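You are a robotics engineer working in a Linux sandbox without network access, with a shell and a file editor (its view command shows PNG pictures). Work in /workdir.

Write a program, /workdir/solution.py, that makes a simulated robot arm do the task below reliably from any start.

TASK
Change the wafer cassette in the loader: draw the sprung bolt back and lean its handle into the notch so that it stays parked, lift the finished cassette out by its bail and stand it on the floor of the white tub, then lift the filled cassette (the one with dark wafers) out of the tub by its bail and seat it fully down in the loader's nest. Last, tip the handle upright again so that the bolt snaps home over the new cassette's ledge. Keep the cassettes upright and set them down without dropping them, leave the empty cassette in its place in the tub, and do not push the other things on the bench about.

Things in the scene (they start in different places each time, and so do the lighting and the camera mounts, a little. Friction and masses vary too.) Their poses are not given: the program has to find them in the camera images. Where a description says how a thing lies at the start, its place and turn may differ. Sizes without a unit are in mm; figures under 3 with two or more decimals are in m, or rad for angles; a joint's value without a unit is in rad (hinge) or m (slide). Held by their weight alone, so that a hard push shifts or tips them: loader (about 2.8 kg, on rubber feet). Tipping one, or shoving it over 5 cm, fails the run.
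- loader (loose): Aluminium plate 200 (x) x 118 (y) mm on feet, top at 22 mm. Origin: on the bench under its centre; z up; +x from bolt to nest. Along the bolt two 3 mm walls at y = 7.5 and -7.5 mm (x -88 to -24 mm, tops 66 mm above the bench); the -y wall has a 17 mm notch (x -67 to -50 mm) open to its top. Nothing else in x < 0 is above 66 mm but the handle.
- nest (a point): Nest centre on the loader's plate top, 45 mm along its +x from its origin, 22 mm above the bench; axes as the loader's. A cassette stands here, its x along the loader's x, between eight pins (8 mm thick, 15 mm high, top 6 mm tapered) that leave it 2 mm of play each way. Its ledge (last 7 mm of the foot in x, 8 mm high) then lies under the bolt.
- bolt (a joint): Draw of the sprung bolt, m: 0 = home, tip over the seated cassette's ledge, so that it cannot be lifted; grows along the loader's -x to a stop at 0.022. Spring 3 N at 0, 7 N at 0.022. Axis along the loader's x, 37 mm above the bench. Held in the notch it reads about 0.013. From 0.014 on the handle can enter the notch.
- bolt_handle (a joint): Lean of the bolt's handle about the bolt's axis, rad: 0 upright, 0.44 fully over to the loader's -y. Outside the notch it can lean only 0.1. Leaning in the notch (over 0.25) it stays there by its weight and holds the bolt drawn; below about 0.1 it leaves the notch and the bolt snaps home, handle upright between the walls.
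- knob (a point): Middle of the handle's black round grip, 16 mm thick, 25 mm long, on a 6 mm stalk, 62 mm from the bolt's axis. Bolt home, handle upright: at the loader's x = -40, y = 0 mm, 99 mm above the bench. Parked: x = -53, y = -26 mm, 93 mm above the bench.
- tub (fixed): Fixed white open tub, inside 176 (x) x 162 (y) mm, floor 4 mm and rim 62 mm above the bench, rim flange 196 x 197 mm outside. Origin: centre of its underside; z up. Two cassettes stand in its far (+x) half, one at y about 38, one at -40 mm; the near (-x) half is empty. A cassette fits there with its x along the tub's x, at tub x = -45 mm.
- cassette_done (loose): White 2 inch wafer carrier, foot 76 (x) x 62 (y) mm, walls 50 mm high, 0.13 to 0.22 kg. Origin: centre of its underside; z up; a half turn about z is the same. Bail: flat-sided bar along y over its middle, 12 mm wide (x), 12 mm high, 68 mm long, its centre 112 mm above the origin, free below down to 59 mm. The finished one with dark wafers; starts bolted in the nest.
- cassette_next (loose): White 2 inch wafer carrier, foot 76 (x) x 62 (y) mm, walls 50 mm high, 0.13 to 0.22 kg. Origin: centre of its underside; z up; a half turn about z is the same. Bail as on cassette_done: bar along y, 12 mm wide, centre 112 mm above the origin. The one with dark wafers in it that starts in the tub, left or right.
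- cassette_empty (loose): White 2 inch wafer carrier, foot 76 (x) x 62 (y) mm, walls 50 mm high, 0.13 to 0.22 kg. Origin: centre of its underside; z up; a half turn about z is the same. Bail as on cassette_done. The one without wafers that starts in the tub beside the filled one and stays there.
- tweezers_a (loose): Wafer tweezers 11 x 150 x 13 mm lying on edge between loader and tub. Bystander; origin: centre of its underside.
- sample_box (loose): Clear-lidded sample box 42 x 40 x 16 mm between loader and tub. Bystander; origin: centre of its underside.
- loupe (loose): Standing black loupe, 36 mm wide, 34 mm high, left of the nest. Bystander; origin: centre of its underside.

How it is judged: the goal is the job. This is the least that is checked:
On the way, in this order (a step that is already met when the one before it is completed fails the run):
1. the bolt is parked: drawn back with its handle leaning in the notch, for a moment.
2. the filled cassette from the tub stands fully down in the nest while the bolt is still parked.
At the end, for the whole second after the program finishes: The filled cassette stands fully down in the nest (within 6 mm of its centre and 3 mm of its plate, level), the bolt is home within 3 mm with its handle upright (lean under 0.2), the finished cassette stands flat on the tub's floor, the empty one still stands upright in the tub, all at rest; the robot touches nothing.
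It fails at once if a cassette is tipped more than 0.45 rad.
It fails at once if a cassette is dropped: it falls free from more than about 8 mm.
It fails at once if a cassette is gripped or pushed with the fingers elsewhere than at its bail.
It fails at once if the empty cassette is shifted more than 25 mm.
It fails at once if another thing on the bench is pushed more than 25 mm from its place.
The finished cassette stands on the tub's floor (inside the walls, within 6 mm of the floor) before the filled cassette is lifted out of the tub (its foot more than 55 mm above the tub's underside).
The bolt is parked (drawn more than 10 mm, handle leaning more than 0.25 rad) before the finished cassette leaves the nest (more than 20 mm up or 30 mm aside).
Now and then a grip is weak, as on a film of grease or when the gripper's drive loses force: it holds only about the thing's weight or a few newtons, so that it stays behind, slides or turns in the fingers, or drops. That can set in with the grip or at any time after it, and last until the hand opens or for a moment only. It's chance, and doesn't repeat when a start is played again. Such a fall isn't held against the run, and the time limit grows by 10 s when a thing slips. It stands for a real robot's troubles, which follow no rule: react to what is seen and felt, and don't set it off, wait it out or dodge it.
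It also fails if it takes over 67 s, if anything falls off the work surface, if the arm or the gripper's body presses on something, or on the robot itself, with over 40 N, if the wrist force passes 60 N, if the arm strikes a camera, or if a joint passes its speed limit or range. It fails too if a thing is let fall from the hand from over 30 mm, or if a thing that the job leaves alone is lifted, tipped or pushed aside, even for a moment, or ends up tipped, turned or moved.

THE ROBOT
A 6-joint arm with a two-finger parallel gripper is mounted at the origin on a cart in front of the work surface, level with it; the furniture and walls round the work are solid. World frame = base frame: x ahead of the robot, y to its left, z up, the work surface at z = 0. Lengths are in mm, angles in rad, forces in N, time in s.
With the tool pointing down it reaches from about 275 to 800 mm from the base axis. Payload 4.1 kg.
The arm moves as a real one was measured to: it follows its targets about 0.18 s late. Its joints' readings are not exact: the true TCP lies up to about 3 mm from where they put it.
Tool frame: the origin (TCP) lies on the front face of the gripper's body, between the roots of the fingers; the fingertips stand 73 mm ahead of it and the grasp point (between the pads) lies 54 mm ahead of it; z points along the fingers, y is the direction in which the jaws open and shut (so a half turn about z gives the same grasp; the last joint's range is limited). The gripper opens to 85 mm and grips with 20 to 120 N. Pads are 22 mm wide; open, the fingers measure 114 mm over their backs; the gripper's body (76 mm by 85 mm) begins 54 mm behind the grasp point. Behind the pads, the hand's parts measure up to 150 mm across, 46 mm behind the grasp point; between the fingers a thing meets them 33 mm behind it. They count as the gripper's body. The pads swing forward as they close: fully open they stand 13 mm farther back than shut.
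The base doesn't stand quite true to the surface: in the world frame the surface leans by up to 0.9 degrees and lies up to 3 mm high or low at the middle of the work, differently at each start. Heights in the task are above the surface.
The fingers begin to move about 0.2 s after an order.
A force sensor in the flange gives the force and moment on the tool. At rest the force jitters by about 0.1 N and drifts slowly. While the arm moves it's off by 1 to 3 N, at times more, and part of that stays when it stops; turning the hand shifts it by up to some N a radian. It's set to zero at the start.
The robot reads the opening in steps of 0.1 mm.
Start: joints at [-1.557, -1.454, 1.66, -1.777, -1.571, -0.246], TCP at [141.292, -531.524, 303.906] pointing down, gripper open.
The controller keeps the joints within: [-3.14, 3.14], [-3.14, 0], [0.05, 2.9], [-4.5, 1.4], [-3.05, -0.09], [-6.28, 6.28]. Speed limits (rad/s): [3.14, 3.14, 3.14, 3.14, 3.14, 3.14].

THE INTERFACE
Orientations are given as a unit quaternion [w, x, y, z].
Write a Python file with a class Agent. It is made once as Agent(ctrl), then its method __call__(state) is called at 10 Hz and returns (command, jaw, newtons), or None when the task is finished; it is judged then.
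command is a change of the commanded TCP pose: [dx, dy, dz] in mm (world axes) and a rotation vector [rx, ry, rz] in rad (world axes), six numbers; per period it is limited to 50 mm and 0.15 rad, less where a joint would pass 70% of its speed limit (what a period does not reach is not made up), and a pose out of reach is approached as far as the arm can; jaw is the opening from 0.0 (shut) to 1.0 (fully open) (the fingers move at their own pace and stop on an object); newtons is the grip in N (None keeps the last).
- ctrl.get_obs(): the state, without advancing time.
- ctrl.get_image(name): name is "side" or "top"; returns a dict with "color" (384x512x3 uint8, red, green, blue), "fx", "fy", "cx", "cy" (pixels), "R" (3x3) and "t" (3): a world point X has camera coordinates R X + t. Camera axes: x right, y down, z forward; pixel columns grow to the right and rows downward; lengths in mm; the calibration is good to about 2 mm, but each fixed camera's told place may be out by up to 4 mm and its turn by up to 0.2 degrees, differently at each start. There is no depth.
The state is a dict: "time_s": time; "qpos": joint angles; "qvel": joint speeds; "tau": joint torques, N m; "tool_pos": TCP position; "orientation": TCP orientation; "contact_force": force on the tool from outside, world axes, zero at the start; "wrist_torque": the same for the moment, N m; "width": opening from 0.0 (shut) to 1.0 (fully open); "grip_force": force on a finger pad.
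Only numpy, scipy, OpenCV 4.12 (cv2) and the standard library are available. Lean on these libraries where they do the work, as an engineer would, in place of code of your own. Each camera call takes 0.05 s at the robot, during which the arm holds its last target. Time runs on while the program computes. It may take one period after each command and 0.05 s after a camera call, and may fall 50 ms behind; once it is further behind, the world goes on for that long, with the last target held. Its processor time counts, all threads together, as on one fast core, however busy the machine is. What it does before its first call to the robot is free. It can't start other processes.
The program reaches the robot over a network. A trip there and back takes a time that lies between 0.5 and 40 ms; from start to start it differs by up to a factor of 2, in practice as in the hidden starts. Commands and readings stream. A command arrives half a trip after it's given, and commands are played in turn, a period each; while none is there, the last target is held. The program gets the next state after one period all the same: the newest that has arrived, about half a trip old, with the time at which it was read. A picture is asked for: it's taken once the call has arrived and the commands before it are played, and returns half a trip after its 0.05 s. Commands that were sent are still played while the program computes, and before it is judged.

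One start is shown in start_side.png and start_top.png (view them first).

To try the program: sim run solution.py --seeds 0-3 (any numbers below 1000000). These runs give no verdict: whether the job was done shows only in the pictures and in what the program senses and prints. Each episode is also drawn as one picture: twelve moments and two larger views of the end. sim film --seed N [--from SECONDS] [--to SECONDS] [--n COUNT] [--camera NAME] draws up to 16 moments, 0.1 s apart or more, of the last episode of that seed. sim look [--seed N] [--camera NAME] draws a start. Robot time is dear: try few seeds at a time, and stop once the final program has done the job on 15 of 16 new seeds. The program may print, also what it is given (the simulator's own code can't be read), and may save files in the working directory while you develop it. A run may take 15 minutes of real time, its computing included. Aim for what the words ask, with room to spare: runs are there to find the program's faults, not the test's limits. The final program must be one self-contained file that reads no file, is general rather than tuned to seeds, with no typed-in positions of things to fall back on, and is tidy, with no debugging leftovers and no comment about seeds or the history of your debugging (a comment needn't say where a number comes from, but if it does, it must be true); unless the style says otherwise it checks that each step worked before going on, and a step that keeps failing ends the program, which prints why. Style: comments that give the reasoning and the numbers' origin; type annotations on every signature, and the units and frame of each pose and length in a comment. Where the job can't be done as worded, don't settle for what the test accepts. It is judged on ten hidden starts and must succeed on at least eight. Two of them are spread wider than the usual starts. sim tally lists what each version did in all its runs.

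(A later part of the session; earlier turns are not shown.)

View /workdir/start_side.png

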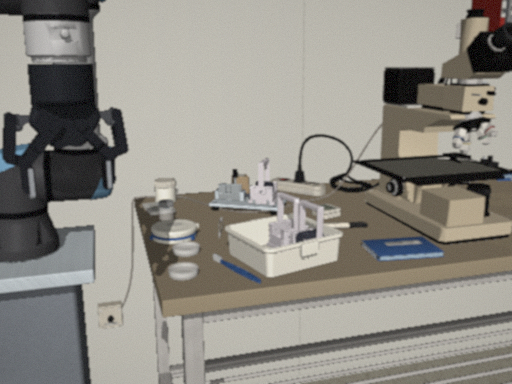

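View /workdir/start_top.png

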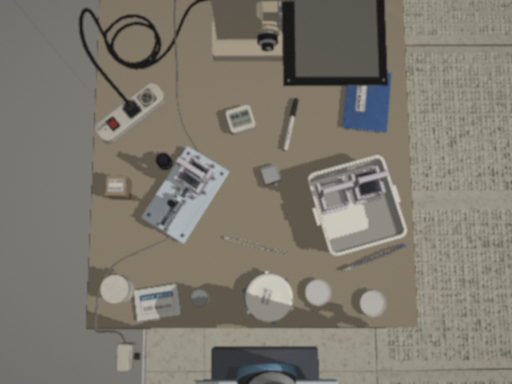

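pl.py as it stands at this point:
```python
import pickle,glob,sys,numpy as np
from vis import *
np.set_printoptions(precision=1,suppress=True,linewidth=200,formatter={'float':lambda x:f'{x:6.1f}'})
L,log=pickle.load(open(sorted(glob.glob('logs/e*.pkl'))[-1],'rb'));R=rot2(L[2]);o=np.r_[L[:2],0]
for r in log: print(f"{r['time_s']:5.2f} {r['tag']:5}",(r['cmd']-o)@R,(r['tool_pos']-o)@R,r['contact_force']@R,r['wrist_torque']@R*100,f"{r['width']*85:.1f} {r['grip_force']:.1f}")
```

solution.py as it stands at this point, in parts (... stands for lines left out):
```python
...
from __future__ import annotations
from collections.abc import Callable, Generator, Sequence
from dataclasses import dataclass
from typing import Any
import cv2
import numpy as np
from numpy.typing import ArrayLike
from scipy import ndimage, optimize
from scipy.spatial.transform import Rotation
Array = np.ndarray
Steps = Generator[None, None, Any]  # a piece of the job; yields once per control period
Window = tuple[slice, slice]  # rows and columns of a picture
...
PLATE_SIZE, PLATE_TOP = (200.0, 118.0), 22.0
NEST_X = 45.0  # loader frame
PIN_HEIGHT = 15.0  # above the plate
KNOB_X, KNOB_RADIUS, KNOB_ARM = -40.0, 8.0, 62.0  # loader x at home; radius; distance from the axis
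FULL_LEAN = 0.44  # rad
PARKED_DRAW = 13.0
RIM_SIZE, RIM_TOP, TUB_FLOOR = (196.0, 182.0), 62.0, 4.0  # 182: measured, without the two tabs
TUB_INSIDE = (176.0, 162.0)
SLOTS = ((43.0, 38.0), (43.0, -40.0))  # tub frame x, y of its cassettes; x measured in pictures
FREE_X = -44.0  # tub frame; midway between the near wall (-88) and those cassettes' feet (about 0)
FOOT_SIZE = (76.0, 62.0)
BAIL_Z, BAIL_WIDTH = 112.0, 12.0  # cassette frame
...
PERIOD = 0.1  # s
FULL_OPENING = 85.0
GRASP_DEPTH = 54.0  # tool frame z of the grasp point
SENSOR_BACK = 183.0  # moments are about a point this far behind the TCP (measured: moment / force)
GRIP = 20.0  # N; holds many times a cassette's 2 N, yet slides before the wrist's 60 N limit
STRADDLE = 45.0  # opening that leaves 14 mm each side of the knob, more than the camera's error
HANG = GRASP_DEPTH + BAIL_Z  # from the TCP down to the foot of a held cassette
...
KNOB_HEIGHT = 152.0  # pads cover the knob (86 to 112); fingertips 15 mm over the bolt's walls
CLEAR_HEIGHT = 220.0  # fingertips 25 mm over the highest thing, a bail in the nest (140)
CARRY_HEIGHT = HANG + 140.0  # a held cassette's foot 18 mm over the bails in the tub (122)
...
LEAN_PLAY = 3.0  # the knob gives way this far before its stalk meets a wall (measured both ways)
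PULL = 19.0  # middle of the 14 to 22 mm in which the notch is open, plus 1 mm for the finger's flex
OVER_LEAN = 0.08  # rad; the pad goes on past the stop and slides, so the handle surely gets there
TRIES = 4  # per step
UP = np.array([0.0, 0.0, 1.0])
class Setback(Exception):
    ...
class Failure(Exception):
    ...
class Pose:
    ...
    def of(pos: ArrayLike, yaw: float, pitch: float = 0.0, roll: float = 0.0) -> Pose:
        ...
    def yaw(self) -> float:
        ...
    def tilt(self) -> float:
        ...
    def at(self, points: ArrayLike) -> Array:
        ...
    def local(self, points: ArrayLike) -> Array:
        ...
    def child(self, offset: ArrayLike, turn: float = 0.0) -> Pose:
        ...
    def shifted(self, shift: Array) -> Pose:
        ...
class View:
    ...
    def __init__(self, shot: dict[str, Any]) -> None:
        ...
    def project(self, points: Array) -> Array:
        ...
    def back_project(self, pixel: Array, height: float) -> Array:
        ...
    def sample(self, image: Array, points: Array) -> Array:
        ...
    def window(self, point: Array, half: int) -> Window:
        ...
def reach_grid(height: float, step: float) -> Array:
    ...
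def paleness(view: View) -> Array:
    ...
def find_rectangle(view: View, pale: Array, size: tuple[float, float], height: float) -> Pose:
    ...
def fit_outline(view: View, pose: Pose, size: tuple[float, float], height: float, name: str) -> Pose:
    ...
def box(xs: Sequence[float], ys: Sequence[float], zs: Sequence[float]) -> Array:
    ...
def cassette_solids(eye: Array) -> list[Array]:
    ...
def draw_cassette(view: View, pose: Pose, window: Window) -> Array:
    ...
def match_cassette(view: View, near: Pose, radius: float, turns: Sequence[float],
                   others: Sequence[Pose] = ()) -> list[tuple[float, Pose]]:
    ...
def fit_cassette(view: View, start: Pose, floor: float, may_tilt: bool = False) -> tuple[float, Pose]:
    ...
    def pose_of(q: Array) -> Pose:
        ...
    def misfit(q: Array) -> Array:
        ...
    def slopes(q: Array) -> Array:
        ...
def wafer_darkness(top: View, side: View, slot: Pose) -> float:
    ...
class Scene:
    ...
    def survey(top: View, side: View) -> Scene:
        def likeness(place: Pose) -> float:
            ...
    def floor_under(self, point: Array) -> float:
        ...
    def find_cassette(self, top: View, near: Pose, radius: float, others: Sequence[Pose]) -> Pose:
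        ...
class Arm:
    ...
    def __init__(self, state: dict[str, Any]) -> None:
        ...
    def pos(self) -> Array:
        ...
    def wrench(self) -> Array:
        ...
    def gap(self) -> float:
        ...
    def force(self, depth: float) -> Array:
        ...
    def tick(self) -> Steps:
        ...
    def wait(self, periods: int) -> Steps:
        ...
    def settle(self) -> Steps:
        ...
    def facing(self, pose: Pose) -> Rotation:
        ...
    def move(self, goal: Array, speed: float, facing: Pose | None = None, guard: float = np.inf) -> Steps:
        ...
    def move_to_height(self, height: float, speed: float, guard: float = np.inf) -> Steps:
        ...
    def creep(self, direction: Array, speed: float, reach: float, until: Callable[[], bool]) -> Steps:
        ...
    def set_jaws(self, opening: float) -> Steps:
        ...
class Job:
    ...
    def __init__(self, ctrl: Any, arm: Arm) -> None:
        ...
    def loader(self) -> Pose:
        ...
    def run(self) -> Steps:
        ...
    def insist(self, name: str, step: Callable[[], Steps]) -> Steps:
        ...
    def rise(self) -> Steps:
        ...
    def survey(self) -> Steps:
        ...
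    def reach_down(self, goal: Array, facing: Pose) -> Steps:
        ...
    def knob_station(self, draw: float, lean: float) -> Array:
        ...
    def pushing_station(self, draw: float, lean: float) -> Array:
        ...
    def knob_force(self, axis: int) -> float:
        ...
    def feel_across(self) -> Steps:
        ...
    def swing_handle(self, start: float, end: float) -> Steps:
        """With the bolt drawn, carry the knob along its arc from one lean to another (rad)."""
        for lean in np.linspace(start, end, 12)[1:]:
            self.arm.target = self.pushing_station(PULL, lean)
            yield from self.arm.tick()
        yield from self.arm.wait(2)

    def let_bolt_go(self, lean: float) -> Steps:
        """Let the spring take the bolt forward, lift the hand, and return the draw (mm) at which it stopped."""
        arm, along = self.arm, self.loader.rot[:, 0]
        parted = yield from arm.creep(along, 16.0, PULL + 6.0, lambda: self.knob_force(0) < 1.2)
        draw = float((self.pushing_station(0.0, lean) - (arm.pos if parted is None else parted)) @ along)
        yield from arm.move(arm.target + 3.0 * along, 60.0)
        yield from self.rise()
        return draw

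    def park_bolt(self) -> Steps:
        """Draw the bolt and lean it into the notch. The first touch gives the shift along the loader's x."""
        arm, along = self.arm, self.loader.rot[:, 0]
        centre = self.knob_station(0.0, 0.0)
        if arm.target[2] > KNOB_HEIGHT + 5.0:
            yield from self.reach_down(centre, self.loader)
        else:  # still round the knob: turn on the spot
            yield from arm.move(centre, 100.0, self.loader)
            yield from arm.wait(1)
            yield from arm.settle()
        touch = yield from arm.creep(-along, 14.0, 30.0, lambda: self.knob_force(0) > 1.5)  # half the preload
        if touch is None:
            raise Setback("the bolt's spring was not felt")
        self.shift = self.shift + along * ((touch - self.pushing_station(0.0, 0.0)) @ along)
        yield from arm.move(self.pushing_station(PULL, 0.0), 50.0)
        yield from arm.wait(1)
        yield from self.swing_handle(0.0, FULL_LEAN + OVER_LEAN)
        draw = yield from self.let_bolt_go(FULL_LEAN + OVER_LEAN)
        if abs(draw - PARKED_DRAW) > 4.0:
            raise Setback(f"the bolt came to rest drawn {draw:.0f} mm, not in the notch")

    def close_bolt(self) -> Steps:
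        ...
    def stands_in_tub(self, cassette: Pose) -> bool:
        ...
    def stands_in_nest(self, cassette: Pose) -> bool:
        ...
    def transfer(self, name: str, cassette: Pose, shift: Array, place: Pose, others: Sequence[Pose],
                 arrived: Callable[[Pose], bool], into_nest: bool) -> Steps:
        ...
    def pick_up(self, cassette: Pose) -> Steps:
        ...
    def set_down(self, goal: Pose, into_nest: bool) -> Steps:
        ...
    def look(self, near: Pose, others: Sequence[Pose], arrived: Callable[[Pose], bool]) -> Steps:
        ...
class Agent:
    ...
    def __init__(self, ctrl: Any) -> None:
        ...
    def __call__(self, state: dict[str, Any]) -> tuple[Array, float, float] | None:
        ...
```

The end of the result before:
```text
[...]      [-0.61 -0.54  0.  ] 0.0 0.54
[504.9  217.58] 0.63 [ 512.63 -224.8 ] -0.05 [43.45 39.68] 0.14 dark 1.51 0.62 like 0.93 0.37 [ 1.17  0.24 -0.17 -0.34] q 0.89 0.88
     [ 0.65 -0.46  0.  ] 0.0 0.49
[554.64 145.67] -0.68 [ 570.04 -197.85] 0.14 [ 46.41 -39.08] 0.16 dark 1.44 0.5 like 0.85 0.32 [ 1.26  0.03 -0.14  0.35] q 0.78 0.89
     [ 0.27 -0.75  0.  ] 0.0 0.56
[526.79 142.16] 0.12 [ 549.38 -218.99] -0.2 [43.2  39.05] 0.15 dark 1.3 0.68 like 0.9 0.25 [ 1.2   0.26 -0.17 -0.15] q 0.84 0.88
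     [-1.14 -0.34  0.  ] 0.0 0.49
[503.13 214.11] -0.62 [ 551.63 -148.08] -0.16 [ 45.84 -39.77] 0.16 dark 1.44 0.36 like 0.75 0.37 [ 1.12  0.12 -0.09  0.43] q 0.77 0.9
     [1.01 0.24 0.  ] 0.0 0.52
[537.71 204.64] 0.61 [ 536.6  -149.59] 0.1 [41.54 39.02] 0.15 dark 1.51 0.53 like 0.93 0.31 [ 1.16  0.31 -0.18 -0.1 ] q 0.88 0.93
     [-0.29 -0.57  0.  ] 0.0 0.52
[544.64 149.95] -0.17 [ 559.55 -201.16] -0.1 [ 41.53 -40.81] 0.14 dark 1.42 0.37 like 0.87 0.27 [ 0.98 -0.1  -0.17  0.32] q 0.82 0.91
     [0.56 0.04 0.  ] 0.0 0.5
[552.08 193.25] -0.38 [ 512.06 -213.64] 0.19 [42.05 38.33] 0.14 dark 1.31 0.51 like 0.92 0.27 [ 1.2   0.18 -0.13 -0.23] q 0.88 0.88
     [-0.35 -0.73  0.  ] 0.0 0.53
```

```bash
cd /workdir; cat > dev.py <<'E'
import sys; sys.path.insert(0,'/workdir')
import solution as S, numpy as np, pickle, time
np.set_printoptions(precision=1,suppress=True,linewidth=200)
class Ctl:
    def __init__(s,c): s.c=c; s.imgs=[]
    def get_obs(s): return s.c.get_obs()
    def get_image(s,n):
        i=s.c.get_image(n); s.imgs.append((n,i)); return i
def stack(g):
    o=[]
    while g is not None and hasattr(g,'gi_code'):
        o.append(g.gi_code.co_name); g=g.gi_yieldfrom
    return [x for x in o if x not in('run','insist','tick')]
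def wrap(name,show):
    f=getattr(S.Job,name)
    def g(self,*a,**k):
        r=yield from f(self,*a,**k)
        print(f"{self.arm.state['time_s']:5.1f} {name}",show(self,r,a)); return r
    g.__code__=g.__code__.replace(co_name='run')
    setattr(S.Job,name,g)
def rel(s,c):
    P=s.scene.tub if np.linalg.norm(s.scene.tub.local(c.pos))<130 else s.scene.loader
    return P.local(c.pos),round(float(np.degrees(c.yaw-P.yaw)),1),round(c.tilt,2)
wrap('park_bolt',lambda s,r,a:('shift',s.shift,'yaws',round(s.scene.loader.yaw,2),round(s.scene.tub.yaw,2)))
wrap('let_bolt_go',lambda s,r,a:round(r,1))
wrap('set_down',lambda s,r,a:a[0].local(r))
wrap('look',lambda s,r,a:rel(s,r))
wrap('transfer',lambda s,r,a:('shift diff',r[1]-s.shift))
class Agent(S.Agent):
    def __init__(s,c):
        s.ctl=Ctl(c); super().__init__(s.ctl); s.log=[]; s.job=s.steps.gi_frame.f_locals['self']
    def __call__(s,st):
        r=super().__call__(st)
        s.log.append(dict(st,cmd=s.arm.target.copy(),tag='/'.join(stack(s.steps)),zero=s.arm.zero,jaw=s.arm.opening,hold=s.arm.holding))
        if r is None or len(s.log)%100==0:
            sc=s.job.scene; nm=f"{sc.loader.pos[0]:.0f}_{sc.loader.pos[1]:.0f}"
            pickle.dump(dict(log=s.log,imgs=s.ctl.imgs,L=(sc.loader.pos,sc.loader.rot),shift=s.job.shift),open(f'/workdir/logs/r{nm}.pkl','wb'))
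            if r is None: print('log',nm,'min grip',round(min([l['grip_force'] for l in s.log if l['hold']]+[99]),1))
        return r
E
cat > pl.py <<'E'
import pickle,glob,sys,numpy as np
np.set_printoptions(linewidth=200,formatter={'float':lambda x:f'{x:6.1f}'})
d=pickle.load(open(f'logs/r{sys.argv[1]}.pkl','rb'));o,R=d['L'];o=o+d['shift']
rg=[tuple(map(float,a.split('-'))) for a in sys.argv[2:]]
for r in d['log']:
  if any(a<=r['time_s']<=b for a,b in rg):
    print(f"{r['time_s']:5.2f}",(r['cmd']-o)@R,(r['tool_pos']-o)@R,(r['contact_force']-r['zero'][:3])@R,((r['wrist_torque']-r['zero'][3:])@R*100).round().astype(int),f"{r['width']*85:.1f} {r['grip_force']:.1f}",r['tag'][-24:])
E
sim run dev.py --seeds 1
```

```text
seed 1: ran (43.85 s, 0.12 s of it while the program computed)
  peaks (forces smoothed over 0.04 s; joint_speed as a share of its limit): {'wrist_N': 8.74, 'joint_speed': 0.53}
  printed:
     14.2 let_bolt_go 12.8
     14.2 park_bolt ('shift', array([ 2.6, -6.8,  0. ]), 'yaws', 0.63, -0.05)
     22.8 set_down [0.  0.  1.7]
     24.8 look (array([-42.7,  34.7,   4. ]), 0.6, 0.0)
     24.8 transfer ('shift diff', array([-1.3, -0.9,  1.7]))
     34.2 set_down [ 0.  -0.   1.5]
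     36.2 look (array([45.2,  0.8, 22. ]), -0.5, 0.0)
     36.2 transfer ('shift diff', array([ 0.3, -0.8,  1.5]))
     42.1 let_bolt_go 0.1
    the cassette is changed
    log 505_218 min grip 23.7
seed 1 drawn, picture: /workdir/pics/film_10_1.png
1 run
```

View /workdir/pics/film_10_1.png

```bash
cd /workdir; python3 pl.py 505_218 5-8 11-18 20.5-23.3 31.5-34.6 38-42
```

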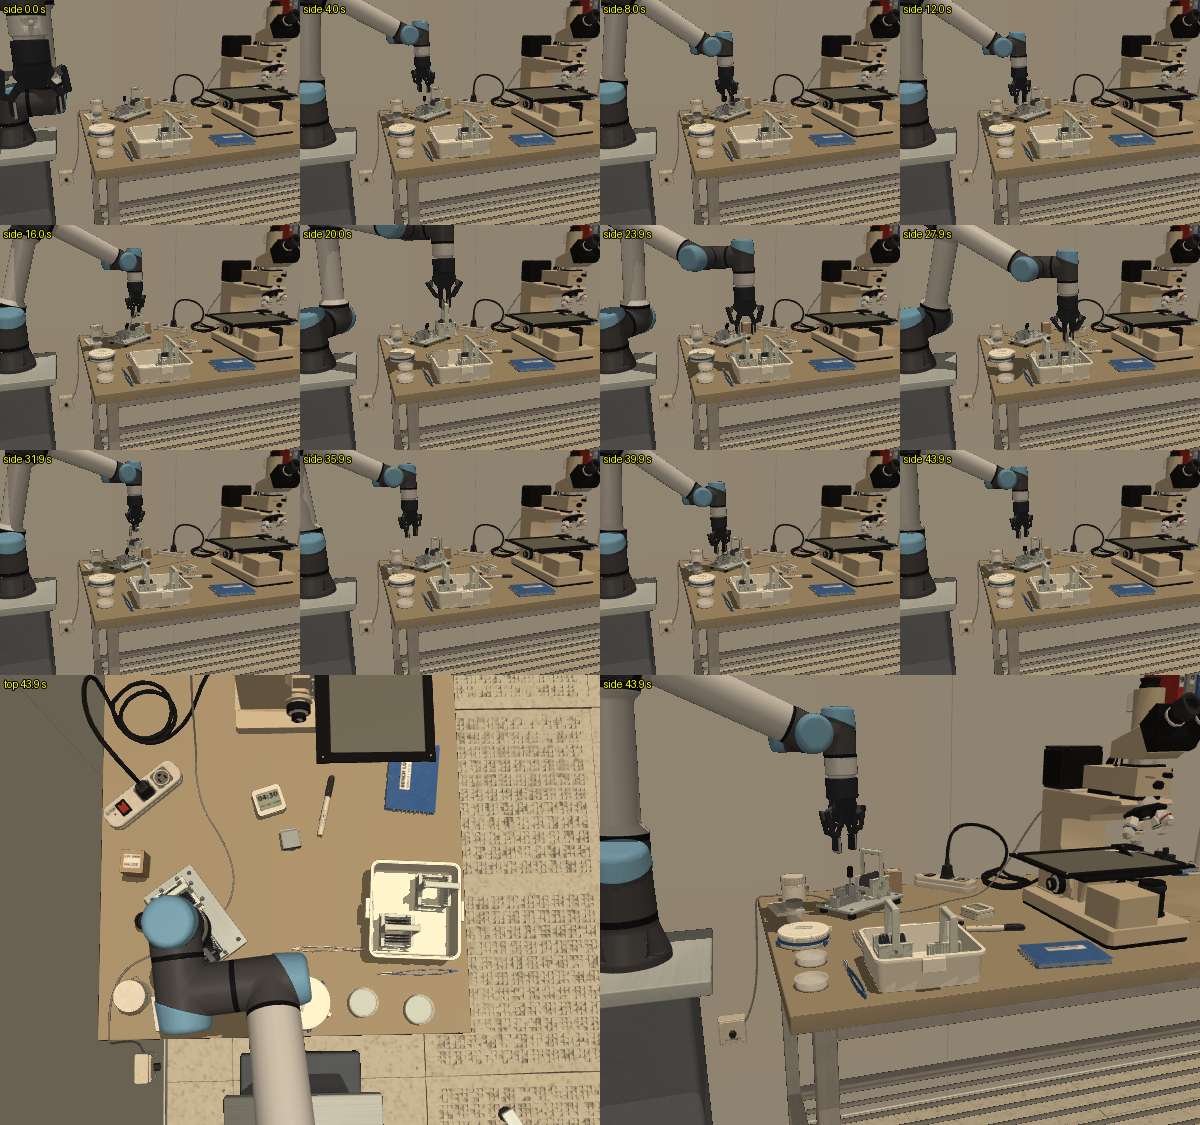

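```text
 5.03 [ -38.2    0.6  152.0] [ -38.2    3.2  152.0] [  -0.3    0.3    0.0] [ 0  0 -1] 45.0 0.0 feel_across/creep
 5.12 [ -38.2   -0.2  152.0] [ -38.2    2.2  152.0] [   0.0    0.5    0.5] [ 1  0 -1] 45.0 0.0 feel_across/creep
 5.22 [ -38.2   -1.0  152.0] [ -38.2    1.3  152.0] [   0.2    0.9    0.3] [ 1  0 -2] 45.0 0.0 feel_across/creep
 5.33 [ -38.2   -1.8  152.0] [ -38.2    0.5  152.0] [  -0.3    1.0    0.4] [ 0  2 -2] 45.0 0.0 feel_across/creep
 5.42 [ -38.2   -2.6  152.0] [ -38.2   -0.3  152.0] [  -0.4    0.6   -0.1] [ 2  0 -2] 45.0 0.0 feel_across/creep
 5.53 [ -38.2   -3.4  152.0] [ -38.2   -1.1  152.0] [  -0.2    0.4    0.2] [ 0  0 -1] 45.0 0.0 feel_across/creep
 5.62 [ -38.2   -4.2  152.0] [ -38.2   -1.9  152.0] [  -0.6    1.0   -0.1] [ 0  1 -3] 45.0 0.0 feel_across/creep
 5.72 [ -38.2   -5.0  152.0] [ -38.2   -2.7  152.0] [  -0.5    0.9   -0.0] [ 1  0 -3] 45.0 0.0 feel_across/creep
 5.83 [ -38.2   -5.8  152.0] [ -38.2   -3.5  152.0] [  -0.6    0.3   -0.0] [ 1 -1 -2] 45.0 0.0 feel_across/creep
 5.92 [ -38.2   -6.6  152.0] [ -38.2   -4.3  152.0] [  -0.5    1.3   -0.4] [ 2  0 -1] 45.0 0.0 feel_across/creep
 6.03 [ -38.2   -7.4  152.0] [ -38.2   -5.1  152.0] [  -0.7    0.8   -0.4] [ 1  0 -1] 45.0 0.0 feel_across/creep
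 6.12 [ -38.2   -8.2  152.0] [ -38.2   -5.9  152.0] [  -0.2    0.8   -0.3] [ 1  0 -2] 45.0 0.0 feel_across/creep
 6.22 [ -38.2   -9.0  152.0] [ -38.2   -6.7  152.0] [  -0.3    1.2   -0.2] [ 1  0 -2] 45.0 0.0 feel_across/creep
 6.33 [ -38.2   -9.8  152.0] [ -38.2   -7.5  152.0] [  -0.5    1.2   -0.5] [ 1  0 -3] 45.0 0.0 feel_across/creep
 6.42 [ -38.2  -10.6  152.0] [ -38.2   -8.3  152.0] [  -0.0    1.1   -0.0] [ 0  1 -1] 45.0 0.0 feel_across/creep
 6.53 [ -38.2  -11.4  152.0] [ -38.2   -9.1  152.0] [  -0.1    0.1   -0.2] [ 0  0 -2] 45.0 0.0 feel_across/creep
 6.62 [ -38.2  -12.2  152.0] [ -38.2   -9.9  152.0] [   0.4    0.7    0.0] [ 0 -1 -2] 45.0 0.0 feel_across/creep
 6.72 [ -38.2  -13.0  152.0] [ -38.2  -10.7  152.0] [  -0.3    0.4    0.2] [ 1  0 -2] 45.0 0.0 feel_across/creep
 6.83 [ -38.2  -13.8  152.0] [ -38.2  -11.5  152.0] [  -0.0    1.0   -0.0] [ 1 -1 -1] 45.0 0.0 feel_across/creep
 6.92 [ -38.2  -14.6  152.0] [ -38.2  -12.3  152.0] [   0.2    0.9   -0.2] [ 1 -1  0] 45.0 0.0 feel_across/creep
 7.03 [ -38.2  -15.4  152.0] [ -38.2  -13.1  152.0] [  -0.0    0.6    0.2] [ 3  0 -1] 45.0 0.0 feel_across/creep
 7.12 [ -38.2  -16.2  152.0] [ -38.2  -13.9  152.0] [  -0.4    0.7    0.3] [ 2  0 -2] 45.0 0.0 feel_across/creep
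 7.22 [ -38.2  -17.0  152.0] [ -38.2  -14.7  152.0] [  -0.6    0.4   -0.3] [ 2  0 -1] 45.0 0.0 feel_across/creep
 7.33 [ -38.2  -17.8  152.0] [ -38.2  -15.5  152.0] [  -0.7    0.7    0.1] [ 2 -1 -1] 45.0 0.0 feel_across/creep
 7.42 [ -38.2  -18.6  152.0] [ -38.2  -16.3  152.0] [  -0.9    0.8   -0.1] [ 1  0 -1] 45.0 0.0 feel_across/creep
 7.53 [ -38.2  -19.4  152.0] [ -38.2  -17.1  152.0] [  -0.8    1.1   -0.1] [ 2  1 -2] 45.0 0.0 feel_across/creep
 7.62 [ -38.2  -11.5  152.0] [ -38.2  -17.9  152.0] [  -0.1    1.7   -0.0] [25  0 -1] 45.0 0.5 feel_across
 7.72 [ -38.2  -11.4  152.0] [ -38.1  -18.1  152.0] [   0.0    1.3    0.6] [35  2 -1] 45.0 0.7 park_bolt/move
 7.83 [ -38.2  -11.1  152.0] [ -38.2  -15.4  152.0] [  -0.3    1.1    0.5] [ 3 -1 -1] 45.0 0.0 park_bolt/move
 7.92 [ -38.2  -10.6  152.0] [ -38.2  -12.9  152.0] [  -0.9   -0.1   -0.0] [2 0 1] 45.0 0.0 park_bolt/move
11.03 [ -57.8   -0.0  152.0] [ -53.9    0.0  152.0] [   0.7    0.6   -0.5] [-1  0  0] 45.0 0.0 park_bolt/creep
11.12 [ -59.4   -0.0  152.0] [ -55.1    0.0  152.1] [   4.0    0.6   -2.3] [  2 -78   2] 45.0 1.6 park_bolt/move
11.22 [ -63.3   -0.0  152.0] [ -56.5    0.0  152.1] [   3.4    0.4   -1.9] [  3 -84   3] 45.0 1.8 park_bolt/move
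11.32 [ -68.0   -0.0  152.0] [ -58.1    0.0  152.1] [   4.6    0.7   -1.9] [  4 -95   2] 45.0 1.9 park_bolt/move
11.43 [ -71.9   -0.0  152.0] [ -60.8    0.0  152.0] [   4.9    0.5   -2.8] [   7 -104    3] 45.0 2.2 park_bolt/move
11.53 [ -73.5   -0.0  152.0] [ -64.5    0.0  152.1] [   5.2    0.4   -2.8] [   7 -120    4] 45.0 2.5 park_bolt/move
11.62 [ -73.5   -0.0  152.0] [ -68.3    0.0  152.1] [   5.4    0.5   -3.0] [   6 -132    3] 45.0 2.8 park_bolt/wait
11.72 [ -73.5   -2.9  151.9] [ -71.1    0.0  152.1] [   5.9    0.5   -2.8] [   4 -142    3] 45.0 3.0 park_bolt/swing_handle
11.82 [ -73.5   -5.9  151.7] [ -72.4   -0.1  152.2] [   6.2    0.9   -2.6] [  10 -150    5] 45.0 3.1 park_bolt/swing_handle
11.93 [ -73.5   -8.8  151.4] [ -72.9   -1.4  152.1] [   6.5    1.3   -3.0] [  24 -149    5] 45.0 3.2 park_bolt/swing_handle
12.03 [ -73.5  -11.7  150.9] [ -73.1   -3.7  151.9] [   6.6    1.0   -2.9] [  24 -152    6] 45.0 3.2 park_bolt/swing_handle
12.12 [ -73.5  -14.5  150.3] [ -73.1   -6.4  151.7] [   6.7    1.5   -3.1] [  26 -152    6] 45.0 3.2 park_bolt/swing_handle
12.22 [ -73.5  -17.4  149.5] [ -73.1   -9.3  151.3] [   6.2    2.6   -1.9] [  29 -152    7] 45.0 3.2 park_bolt/swing_handle
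12.32 [ -73.5  -20.1  148.6] [ -73.2  -12.1  150.8] [   6.4    1.4   -2.7] [  30 -154    8] 45.0 3.2 park_bolt/swing_handle
12.43 [ -73.5  -22.9  147.6] [ -73.1  -15.0  150.2] [   6.1    2.2   -1.7] [  32 -155    6] 45.0 3.2 park_bolt/swing_handle
12.53 [ -73.5  -25.6  146.5] [ -73.1  -17.8  149.4] [   6.2    2.3   -1.6] [  33 -155    6] 45.0 3.2 park_bolt/swing_handle
12.62 [ -73.5  -28.2  145.2] [ -73.1  -20.6  148.5] [   6.5    2.4   -2.0] [  33 -155    7] 45.0 3.2 park_bolt/swing_handle
12.72 [ -73.5  -30.8  143.8] [ -73.1  -23.2  147.5] [   5.8    5.5    1.5] [ 116 -163   15] 45.0 3.2 park_bolt/swing_handle
12.82 [ -73.5  -30.8  143.8] [ -73.0  -25.8  146.5] [   6.5    6.3    2.6] [ 130 -166   15] 45.0 3.2 k_bolt/swing_handle/wait
12.93 [ -73.5  -30.8  143.8] [ -72.9  -28.3  145.3] [   6.6    5.5    3.0] [ 124 -166   12] 45.0 3.2 k_bolt/swing_handle/wait
13.03 [ -71.9  -30.8  143.8] [ -72.9  -29.7  144.6] [   5.8    5.8    3.6] [ 127 -166   13] 45.0 3.2 k_bolt/let_bolt_go/creep
13.12 [ -70.3  -30.8  143.8] [ -72.9  -30.2  144.3] [   6.3    6.0    3.4] [ 130 -164   11] 45.0 3.2 k_bolt/let_bolt_go/creep
13.22 [ -68.7  -30.8  143.8] [ -72.1  -30.3  144.2] [   6.0    5.9    2.7] [ 125 -160   11] 45.0 3.1 k_bolt/let_bolt_go/creep
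13.32 [ -67.1  -30.8  143.8] [ -70.9  -30.4  144.2] [   6.2    5.9    2.5] [ 128 -154   12] 45.0 3.0 k_bolt/let_bolt_go/creep
13.43 [ -65.5  -30.8  143.8] [ -69.4  -30.5  144.2] [   5.5    5.3    2.3] [ 122 -148   11] 45.0 2.9 k_bolt/let_bolt_go/creep
13.53 [ -63.9  -30.8  143.8] [ -67.9  -30.5  144.1] [   3.4    3.6    1.3] [ 73 -89   7] 45.0 1.7 k_bolt/let_bolt_go/creep
13.62 [ -60.9  -30.8  143.8] [ -66.7  -30.7  143.8] [  -0.3    0.4   -0.7] [-1  1  1] 45.0 0.0 rk_bolt/let_bolt_go/move
13.72 [ -60.9  -30.8  151.7] [ -65.1  -30.8  143.8] [  -0.5    1.0   -1.0] [0 2 3] 45.0 0.0 rise/move_to_height/move
13.82 [ -60.9  -30.8  170.6] [ -63.0  -30.8  144.1] [   0.2    0.5   -1.9] [-1 -2  1] 45.0 0.0 rise/move_to_height/move
13.93 [ -60.9  -30.8  193.2] [ -61.8  -30.8  148.2] [  -0.2    0.8   -2.3] [-1  0  2] 45.0 0.0 rise/move_to_height/move
14.03 [ -60.9  -30.8  212.1] [ -61.1  -30.9  159.7] [  -0.7    0.4   -2.4] [-2  0  2] 45.0 0.0 rise/move_to_height/move
14.12 [ -60.9  -30.8  220.0] [ -60.7  -31.0  177.4] [   0.0    0.7   -1.0] [-1  0  1] 45.0 0.0 rise/move_to_height/move
14.22 [ -53.1  -28.5  220.2] [ -60.4  -31.1  196.2] [  -0.6    0.7    1.5] [-1 -2  1] 45.0 0.0 /pick_up/reach_down/move
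14.32 [ -33.4  -22.8  220.8] [ -60.1  -31.0  210.0] [  -0.8    0.8    0.6] [-3  8  1] 45.0 0.0 /pick_up/reach_down/move
14.43 [  -7.9  -15.4  221.5] [ -56.1  -29.7  216.7] [  -1.1   -0.1   -0.9] [-5 16  2] 45.0 0.0 /pick_up/reach_down/move
14.53 [  17.5   -8.0  222.2] [ -44.2  -26.3  219.6] [  -1.6    1.0   -0.6] [-2 13  2] 45.0 0.0 /pick_up/reach_down/move
14.62 [  37.2   -2.3  222.8] [ -24.8  -21.0  221.1] [  -0.3    0.7    0.1] [-2  6  2] 45.0 0.0 /pick_up/reach_down/move
14.72 [  45.0   -0.0  223.0] [  -1.8  -14.5  222.1] [  -0.7    0.6   -0.3] [ 1 -3  2] 45.0 0.0 /pick_up/reach_down/move
14.82 [  45.0   -0.0  223.0] [  19.7   -8.1  222.7] [   0.7    0.2   -0.1] [  3 -14   1] 45.0 0.0 /pick_up/reach_down/wait
14.93 [  45.0   -0.0  219.4] [  34.4   -3.5  222.8] [   0.1    0.5   -0.3] [  4 -15   2] 45.0 0.0 /pick_up/reach_down/move
15.03 [  45.0   -0.0  210.7] [  41.3   -1.2  222.7] [  -0.4   -0.2   -0.2] [ 2 -6  2] 45.0 0.0 /pick_up/reach_down/move
15.12 [  45.0   -0.0  200.3] [  43.8   -0.4  220.9] [  -0.8    0.4    0.8] [ 2 -3  2] 45.0 0.0 /pick_up/reach_down/move
15.22 [  45.0   -0.0  191.6] [  44.7   -0.1  215.6] [  -0.2    0.7   -0.5] [0 0 2] 45.0 0.0 /pick_up/reach_down/move
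15.32 [  45.0   -0.0  188.0] [  45.0   -0.1  207.5] [  -0.1    0.1   -0.5] [ 0 -1  0] 45.0 0.0 /pick_up/reach_down/move
15.43 [  45.0   -0.0  188.0] [  45.0   -0.0  198.8] [  -0.2   -0.2    0.4] [ 1 -1  1] 45.0 0.0 ick_up/reach_down/settle
15.53 [  45.0   -0.0  188.0] [  45.0   -0.0  192.5] [  -0.1    1.2   -0.6] [ 0 -1  0] 45.0 0.0 ick_up/reach_down/settle
15.62 [  45.0   -0.0  188.0] [  45.0    0.0  189.5] [  -0.6    0.7   -0.7] [0 0 2] 45.0 0.0 ick_up/reach_down/settle
15.72 [  45.0   -0.0  188.0] [  45.0    0.0  188.5] [   0.1   -0.0    0.2] [0 0 0] 45.0 0.0 er/pick_up/set_jaws/wait
15.82 [  45.0   -0.0  188.0] [  45.0    0.0  188.2] [   0.3    0.5    0.0] [0 0 0] 45.0 0.0 er/pick_up/set_jaws/wait
15.93 [  45.0   -0.0  188.0] [  45.0    0.0  188.1] [   0.0    0.6   -0.0] [1 1 0] 45.0 0.0 er/pick_up/set_jaws/wait
16.02 [  45.0   -0.0  188.0] [  45.0    0.0  188.0] [  -0.1    0.5    0.3] [0 1 1] 33.0 0.0 ransfer/pick_up/set_jaws
16.12 [  45.0   -0.0  188.0] [  45.0    0.0  188.0] [  -0.1    0.5    0.3] [0 1 0] 18.1 0.0 ransfer/pick_up/set_jaws
16.23 [  45.0   -0.0  188.0] [  45.0   -0.0  188.0] [  -0.3    0.6    1.2] [-1  9  1] 11.4 26.1 ransfer/pick_up/set_jaws
16.32 [  45.0   -0.0  189.3] [  45.0   -0.0  188.0] [  -0.0    0.2    1.2] [-2 10  1] 11.4 26.1 transfer/pick_up/move
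16.43 [  45.0   -0.0  192.7] [  45.0   -0.0  188.1] [  -0.3   -0.0    0.0] [-3 17  1] 11.4 25.9 transfer/pick_up/move
16.52 [  45.0   -0.0  197.0] [  44.9    0.0  188.6] [   0.0    0.5   -2.2] [0 3 1] 11.4 25.7 transfer/pick_up/move
16.62 [  45.0   -0.0  201.3] [  44.9    0.0  190.6] [   0.3    0.3   -1.9] [ 1  1 -1] 11.4 25.7 transfer/pick_up/move
16.73 [  45.0   -0.0  204.7] [  44.9    0.0  193.9] [   0.3    0.4   -2.3] [0 2 0] 11.4 25.7 transfer/pick_up/move
16.82 [  45.0   -0.0  206.0] [  44.9    0.0  197.8] [   0.2    0.3   -2.8] [-1  2  1] 11.4 25.7 transfer/pick_up/move
16.93 [  45.0   -0.0  211.5] [  45.0    0.0  201.5] [   0.4   -0.1   -2.2] [-1  1  0] 11.4 25.7 transfer/pick_up/move
17.02 [  45.0   -0.0  225.8] [  44.9    0.0  204.3] [   0.1   -0.2   -2.3] [-1  2  0] 11.4 25.7 transfer/pick_up/move
17.12 [  45.0   -0.0  245.4] [  44.9    0.1  208.3] [   0.4    0.6   -3.1] [0 2 1] 11.4 25.7 transfer/pick_up/move
17.23 [  45.0   -0.0  266.6] [  44.9    0.0  217.3] [   0.6    0.4   -4.4] [-1  3 -1] 11.4 25.7 transfer/pick_up/move
17.32 [  45.0   -0.0  286.2] [  45.1   -0.0  232.1] [  -0.1   -0.2   -4.3] [-2  2 -2] 11.4 25.7 transfer/pick_up/move
17.43 [  45.0   -0.0  300.5] [  45.3   -0.1  250.7] [  -0.4   -0.2   -3.3] [-1  2  0] 11.4 25.7 transfer/pick_up/move
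17.52 [  45.0   -0.0  306.0] [  45.4   -0.2  270.1] [   0.7   -0.0   -1.8] [-1  2  0] 11.4 25.7 transfer/pick_up/move
17.62 [  45.0   -0.0  306.0] [  45.4   -0.2  287.0] [   0.1    0.5   -1.3] [-2  1  0] 11.4 25.7 transfer/pick_up/wait
17.73 [  42.7   -2.2  306.0] [  45.3   -0.1  298.2] [   1.6    0.7   -1.2] [-1  1 -1] 11.4 25.7 transfer/move
17.82 [  36.3   -8.6  306.0] [  45.0   -0.2  303.2] [   1.0    0.4   -1.9] [ 3 -1  0] 11.4 25.7 transfer/move
17.93 [  26.1  -18.8  306.0] [  43.7   -1.3  304.9] [   1.0    0.6   -2.1] [ 7 -5  0] 11.4 25.7 transfer/move
20.52 [-266.3 -308.9  204.6] [-266.2 -309.2  248.2] [   3.8    0.1   -1.1] [ 2 -1  2] 11.4 25.7 down/move_to_height/move
20.62 [-266.3 -308.9  192.8] [-266.2 -309.2  232.0] [   1.8   -0.8   -1.7] [ 2 -1  3] 11.4 25.7 down/move_to_height/move
20.73 [-266.3 -308.9  184.9] [-266.2 -309.1  216.6] [   2.7   -0.4   -1.8] [2 0 3] 11.4 25.7 down/move_to_height/move
20.82 [-266.3 -308.9  182.0] [-266.3 -309.0  203.1] [   2.7    0.2   -1.7] [1 0 3] 11.4 25.7 down/move_to_height/move
20.93 [-266.3 -308.9  182.0] [-266.3 -308.9  192.6] [   3.0   -0.1   -1.9] [ 1 -1  3] 11.4 25.7 transfer/set_down/settle
21.02 [-266.3 -308.9  182.0] [-266.4 -308.8  186.2] [   3.1   -0.0   -2.0] [1 0 3] 11.4 25.7 transfer/set_down/settle
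21.12 [-266.3 -308.9  182.0] [-266.4 -308.8  183.3] [   3.0    0.0   -1.8] [1 0 3] 11.4 25.7 transfer/set_down/settle
21.23 [-266.3 -308.9  180.8] [-266.4 -308.8  182.3] [   0.1   -0.2   -0.2] [0 0 0] 11.4 25.7 transfer/set_down
21.32 [-266.3 -308.9  179.6] [-266.4 -308.8  181.9] [   0.3    0.2    0.5] [ 0 -2  0] 11.4 25.7 transfer/set_down
21.43 [-266.3 -308.9  178.4] [-266.4 -308.8  181.3] [   0.2    0.1    0.8] [ 0 -1  0] 11.4 25.7 transfer/set_down
21.52 [-266.3 -308.9  177.2] [-266.4 -308.8  180.3] [   0.2    0.3    0.7] [ 1 -1  1] 11.4 25.7 transfer/set_down
21.62 [-266.3 -308.9  176.6] [-266.4 -308.8  179.2] [  -0.4    0.0    0.3] [ 1 -1  1] 11.4 25.7 transfer/set_down
21.73 [-266.3 -308.9  176.0] [-266.4 -308.8  178.0] [  -0.5    0.2    0.8] [ 0 -1  1] 11.4 25.7 transfer/set_down
21.82 [-266.3 -308.9  175.4] [-266.4 -308.8  177.1] [   0.4    0.4    0.9] [ 0 -1  0] 11.4 25.7 transfer/set_down
21.93 [-266.3 -308.9  174.8] [-266.4 -308.8  176.4] [  -0.5    0.3    0.3] [-1 -1  3] 11.4 25.7 transfer/set_down
22.02 [-266.3 -308.9  174.2] [-266.4 -308.8  175.7] [  -0.2    0.3    0.3] [0 0 0] 11.4 25.7 transfer/set_down
22.12 [-266.3 -308.9  173.6] [-266.4 -308.8  175.1] [  -0.1    0.2    0.2] [-1 -1  1] 11.4 25.7 transfer/set_down
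22.23 [-266.3 -308.9  173.0] [-266.4 -308.8  174.5] [   0.1   -0.2    0.6] [-1 -1  2] 11.4 25.7 transfer/set_down
22.32 [-266.3 -308.9  172.4] [-266.4 -308.8  173.9] [   0.2    0.3    0.2] [ 0 -1  1] 11.4 25.7 transfer/set_down
22.43 [-266.3 -308.9  171.8] [-266.4 -308.8  173.3] [   0.0    0.2    0.3] [-1 -1  0] 11.4 25.7 transfer/set_down
22.52 [-266.3 -308.9  171.2] [-266.4 -308.8  172.7] [  -0.4    0.1    1.0] [ 0 -1  2] 11.4 25.7 transfer/set_down
22.62 [-266.3 -308.9  170.6] [-266.3 -308.8  172.1] [  -0.4    0.6    0.9] [ 0 -2  1] 11.4 25.7 transfer/set_down
22.73 [-266.3 -308.9  173.7] [-266.3 -308.9  171.7] [   1.5    0.4    4.7] [  6 -26   0] 11.4 26.2 transfer/set_down
22.82 [-266.3 -308.9  171.7] [-266.2 -309.0  171.5] [   2.0    0.5    6.7] [ 17 -37  -1] 11.4 26.5 transfer/set_jaws/wait
22.93 [-266.3 -308.9  171.7] [-266.3 -308.8  172.1] [   0.6    0.4    0.8] [ 4 -2  1] 11.4 25.7 transfer/set_jaws/wait
23.02 [-266.3 -308.9  171.7] [-266.3 -308.8  172.0] [   0.2    0.8    0.8] [ 0 -2  1] 11.4 25.7 transfer/set_jaws/wait
23.12 [-266.3 -308.9  171.7] [-266.3 -308.9  171.8] [   0.2    0.8    2.8] [ 0 -3  2] 23.5 0.0 transfer/set_jaws
23.23 [-266.3 -308.9  171.7] [-266.3 -308.9  171.7] [   0.6    0.6    2.7] [ 1 -1  1] 38.3 0.0 transfer/set_jaws
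31.58 [  45.0   -0.0  248.3] [  45.1   -0.1  288.7] [  -2.9   -0.4   -1.2] [ 0  2 -3] 11.4 23.7 down/move_to_height/move
31.68 [  45.0   -0.0  232.7] [  45.2   -0.1  275.5] [  -3.3   -0.3   -1.9] [-2  2 -4] 11.4 23.7 down/move_to_height/move
31.78 [  45.0   -0.0  219.5] [  45.2   -0.1  260.3] [  -2.8   -0.6   -0.7] [-1  2 -5] 11.4 23.7 down/move_to_height/move
31.88 [  45.0   -0.0  210.4] [  45.2   -0.1  244.9] [  -2.7   -0.5   -1.6] [-1  0 -4] 11.4 23.7 down/move_to_height/move
31.98 [  45.0   -0.0  207.0] [  45.2   -0.1  230.5] [  -2.9   -0.0   -2.0] [ 1  2 -4] 11.4 23.7 down/move_to_height/move
32.08 [  45.0   -0.0  207.0] [  45.0   -0.0  219.0] [  -3.3   -0.2   -3.3] [ 0  1 -4] 11.4 23.7 transfer/set_down/settle
32.18 [  45.0   -0.0  207.0] [  44.9    0.0  211.7] [  -3.0   -0.2   -2.0] [-1  3 -5] 11.4 23.7 transfer/set_down/settle
32.28 [  45.0   -0.0  207.0] [  44.9    0.0  208.5] [  -2.9   -0.4   -1.6] [ 0  3 -4] 11.4 23.7 transfer/set_down/settle
32.38 [  45.0   -0.0  205.8] [  44.9    0.0  207.3] [   0.1    0.2    0.1] [ 0 -1 -1] 11.4 23.7 transfer/set_down
32.48 [  45.0   -0.0  204.6] [  44.9    0.0  206.9] [  -0.2    0.4    0.4] [1 0 2] 11.4 23.7 transfer/set_down
32.58 [  45.0   -0.0  203.4] [  44.9    0.0  206.3] [  -0.4    0.3    0.3] [-1 -1  2] 11.4 23.7 transfer/set_down
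32.68 [  45.0   -0.0  202.2] [  44.9    0.0  205.3] [  -0.3   -0.0    0.6] [ 0 -1  1] 11.4 23.7 transfer/set_down
32.78 [  45.0   -0.0  201.0] [  44.9    0.0  204.1] [  -0.3    0.3    0.4] [-1  0  1] 11.4 23.7 transfer/set_down
32.88 [  45.0   -0.0  199.8] [  44.9    0.0  202.9] [  -0.1   -0.1    0.6] [-2  2  2] 11.4 23.7 transfer/set_down
32.98 [  45.0   -0.0  198.6] [  44.9    0.0  201.8] [  -0.2   -0.3    0.9] [0 0 1] 11.4 23.7 transfer/set_down
33.08 [  45.0   -0.0  197.4] [  44.9    0.0  200.6] [  -0.6    0.0    0.4] [0 0 1] 11.4 23.7 transfer/set_down
33.18 [  45.0   -0.0  196.2] [  44.9    0.0  199.4] [  -0.2   -0.2    0.9] [0 0 1] 11.4 23.7 transfer/set_down
33.28 [  45.0   -0.0  195.0] [  44.9    0.0  198.2] [   0.0   -0.5    0.5] [0 0 1] 11.4 23.7 transfer/set_down
33.38 [  45.0   -0.0  193.8] [  44.9    0.0  197.0] [  -0.6   -0.3    0.2] [-2  0  1] 11.4 23.7 transfer/set_down
33.48 [  45.0   -0.0  192.6] [  44.9    0.0  195.8] [  -0.6    0.3   -0.0] [-1  0  2] 11.4 23.7 transfer/set_down
33.58 [  45.0   -0.0  191.4] [  44.9    0.0  194.6] [  -0.5    0.4    0.3] [-1  0  2] 11.4 23.7 transfer/set_down
33.68 [  45.0   -0.0  190.2] [  44.9    0.0  193.4] [  -0.1   -0.3    0.3] [-1  0  1] 11.4 23.7 transfer/set_down
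33.78 [  45.0   -0.0  189.6] [  44.9    0.0  192.2] [   0.1   -0.3    0.1] [-1  0  0] 11.4 23.7 transfer/set_down
33.88 [  45.0   -0.0  189.0] [  44.9    0.0  191.0] [  -0.6   -0.0   -0.1] [-1  0  2] 11.4 23.7 transfer/set_down
33.98 [  45.0   -0.0  188.4] [  44.9    0.0  190.1] [  -0.1   -0.5    0.1] [-1 -1  2] 11.4 23.7 transfer/set_down
34.08 [  45.0   -0.0  191.5] [  45.0   -0.0  189.5] [   0.5   -0.9    3.7] [-13  -8   0] 11.4 24.3 transfer/set_down
34.18 [  45.0   -0.0  189.5] [  45.1   -0.2  189.4] [   0.3   -1.3    5.7] [-17   5   2] 11.4 24.6 transfer/set_jaws/wait
34.28 [  45.0   -0.0  189.5] [  45.0   -0.0  189.9] [  -0.2   -0.3    0.2] [-4 -2  1] 11.4 23.7 transfer/set_jaws/wait
34.38 [  45.0   -0.0  189.5] [  45.0   -0.0  189.9] [  -0.6   -0.2    0.2] [-1 -1  1] 11.4 23.7 transfer/set_jaws/wait
34.48 [  45.0   -0.0  189.5] [  45.0   -0.0  189.7] [  -0.5   -0.4    2.2] [0 0 2] 23.5 0.0 transfer/set_jaws
34.58 [  45.0   -0.0  189.5] [  45.0   -0.0  189.6] [  -0.4   -0.2    2.5] [ 0 -1  1] 38.3 0.0 transfer/set_jaws
38.04 [ -59.0  -21.8  148.0] [ -59.0  -21.8  149.2] [  -0.3    0.3    1.8] [ 0 -1  1] 45.0 0.0 e_bolt/reach_down/settle
38.14 [ -60.1  -21.8  148.0] [ -59.0  -21.8  148.4] [   0.0   -0.2    0.3] [0 0 0] 45.0 0.0 close_bolt/move
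38.24 [ -62.8  -21.8  148.0] [ -59.1  -21.8  148.2] [   0.6   -0.5   -0.2] [ 0 -1 -1] 45.0 0.0 close_bolt/move
38.34 [ -66.3  -21.8  148.0] [ -59.6  -21.8  148.1] [   0.4   -0.9   -0.2] [-1 -2 -1] 45.0 0.0 close_bolt/move
38.44 [ -69.7  -21.8  148.0] [ -61.3  -21.8  148.0] [   0.7    0.2   -0.2] [-1 -2 -1] 45.0 0.0 close_bolt/move
38.54 [ -72.4  -21.8  148.0] [ -63.9  -21.8  148.0] [   1.5   -0.4   -0.4] [-1 -1  0] 45.0 0.0 close_bolt/move
38.64 [ -73.5  -21.8  148.0] [ -67.1  -21.8  148.0] [   1.2   -0.3   -0.3] [ 0  0 -3] 45.0 0.0 close_bolt/move
38.74 [ -73.5  -21.8  148.0] [ -69.7  -21.8  148.2] [   6.1    0.5   -2.1] [  19 -140    4] 45.0 2.9 close_bolt/wait
38.84 [ -73.5  -19.5  148.9] [ -71.7  -21.8  148.2] [   6.3    0.0   -2.0] [  11 -148    4] 45.0 3.1 close_bolt/swing_handle
38.94 [ -73.5  -17.1  149.6] [ -72.6  -21.7  148.2] [   6.8    0.3   -1.8] [   6 -154    3] 45.0 3.2 close_bolt/swing_handle
39.04 [ -73.5  -14.7  150.2] [ -73.0  -20.6  148.6] [   7.5   -0.4   -1.2] [  -7 -155    1] 45.0 3.2 close_bolt/swing_handle
39.14 [ -73.5  -12.3  150.8] [ -73.0  -18.8  149.3] [   6.6   -0.6   -0.2] [ -16 -160    2] 45.0 3.2 close_bolt/swing_handle
39.24 [ -73.5   -9.9  151.2] [ -73.0  -16.7  150.1] [   6.5   -0.7    0.4] [ -28 -161    2] 45.0 3.2 close_bolt/swing_handle
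39.34 [ -73.5   -7.4  151.6] [ -73.0  -14.4  150.7] [   6.8   -1.1    1.0] [ -29 -162    0] 45.0 3.2 close_bolt/swing_handle
39.44 [ -73.5   -5.0  151.8] [ -73.0  -12.0  151.3] [   6.1   -1.2    1.3] [ -33 -162    1] 45.0 3.2 close_bolt/swing_handle
39.54 [ -73.5   -2.5  152.0] [ -72.9   -9.5  151.8] [   6.6   -1.7    2.1] [ -32 -164    0] 45.0 3.2 close_bolt/swing_handle
39.64 [ -73.5   -0.0  152.0] [ -72.9   -7.1  152.1] [   6.9   -1.8    2.6] [ -31 -165    1] 45.0 3.2 close_bolt/swing_handle
39.74 [ -73.5    2.5  152.0] [ -72.9   -4.6  152.4] [   6.5   -1.3    2.4] [ -30 -166    1] 45.0 3.2 close_bolt/swing_handle
39.84 [ -73.5    5.0  151.8] [ -72.9   -2.2  152.5] [   6.2   -1.1    2.4] [ -27 -165    2] 45.0 3.2 close_bolt/swing_handle
39.94 [ -73.5    5.0  151.8] [ -72.9    0.3  152.5] [   6.4   -2.0    2.9] [ -24 -165    2] 45.0 3.2 e_bolt/swing_handle/wait
40.04 [ -73.5    5.0  151.8] [ -72.9    2.7  152.5] [   6.4   -2.0    2.5] [ -21 -165    1] 45.0 3.2 e_bolt/swing_handle/wait
40.14 [ -71.9    5.0  151.8] [ -72.9    4.0  152.4] [   6.6   -0.7    2.8] [ -18 -165    2] 45.0 3.2 e_bolt/let_bolt_go/creep
40.24 [ -70.3    5.0  151.8] [ -72.8    4.5  152.4] [   6.5   -0.9    2.8] [ -17 -162    4] 45.0 3.2 e_bolt/let_bolt_go/creep
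40.34 [ -68.7    5.0  151.8] [ -72.1    4.7  152.4] [   6.2   -0.8    2.9] [ -19 -159    2] 45.0 3.1 e_bolt/let_bolt_go/creep
40.44 [ -67.1    5.0  151.8] [ -70.8    4.8  152.4] [   5.9   -0.5    2.9] [ -17 -154    2] 45.0 3.0 e_bolt/let_bolt_go/creep
40.54 [ -65.5    5.0  151.8] [ -69.4    4.8  152.4] [   5.9   -0.6    2.5] [ -15 -147    2] 45.0 2.9 e_bolt/let_bolt_go/creep
40.64 [ -63.9    5.0  151.8] [ -67.8    4.8  152.3] [   5.7   -0.9    2.9] [ -15 -142    2] 45.0 2.7 e_bolt/let_bolt_go/creep
40.74 [ -62.3    5.0  151.8] [ -66.2    4.8  152.3] [   5.0   -0.7    2.5] [ -16 -134    3] 45.0 2.6 e_bolt/let_bolt_go/creep
40.84 [ -60.7    5.0  151.8] [ -64.7    4.8  152.3] [   5.0   -0.3    2.8] [ -14 -127    1] 45.0 2.5 e_bolt/let_bolt_go/creep
40.94 [ -59.1    5.0  151.8] [ -63.1    4.8  152.3] [   4.4   -0.7    3.4] [ -13 -120    2] 45.0 2.3 e_bolt/let_bolt_go/creep
41.04 [ -57.5    5.0  151.8] [ -61.5    4.8  152.3] [   4.5   -0.5    3.1] [ -13 -114    2] 45.0 2.2 e_bolt/let_bolt_go/creep
41.14 [ -55.9    5.0  151.8] [ -59.9    4.8  152.3] [   3.8   -0.6    3.2] [ -12 -106    3] 45.0 2.0 e_bolt/let_bolt_go/creep
41.24 [ -54.3    5.0  151.8] [ -58.4    4.8  152.3] [   3.4   -0.3    2.6] [ -11 -100    3] 45.0 1.9 e_bolt/let_bolt_go/creep
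41.34 [ -52.7    5.0  151.8] [ -56.8    4.8  152.2] [   3.5   -0.6    3.0] [-10 -93   3] 45.0 1.8 e_bolt/let_bolt_go/creep
41.44 [ -51.1    5.0  151.8] [ -55.2    4.8  152.2] [   2.6   -0.4    3.4] [-10 -85   3] 45.0 1.6 e_bolt/let_bolt_go/creep
41.54 [ -48.1    5.0  151.8] [ -53.9    4.9  151.9] [  -0.5    0.3    0.2] [0 2 1] 45.0 0.0 se_bolt/let_bolt_go/move
41.64 [ -48.1    5.0  158.9] [ -52.3    5.0  151.8] [  -0.5   -0.0   -0.7] [0 2 2] 45.0 0.0 rise/move_to_height/move
41.74 [ -48.1    5.0  175.8] [ -50.2    5.0  152.1] [  -0.3   -0.6   -0.4] [ 0 -1  1] 45.0 0.0 rise/move_to_height/move
41.84 [ -48.1    5.0  196.0] [ -49.0    5.0  155.7] [  -0.2   -0.3   -2.3] [-2  0  0] 45.0 0.0 rise/move_to_height/move
41.94 [ -48.1    5.0  212.9] [ -48.4    4.9  166.0] [   0.4    0.3   -1.3] [-3  0  1] 45.0 0.0 rise/move_to_height/move
```

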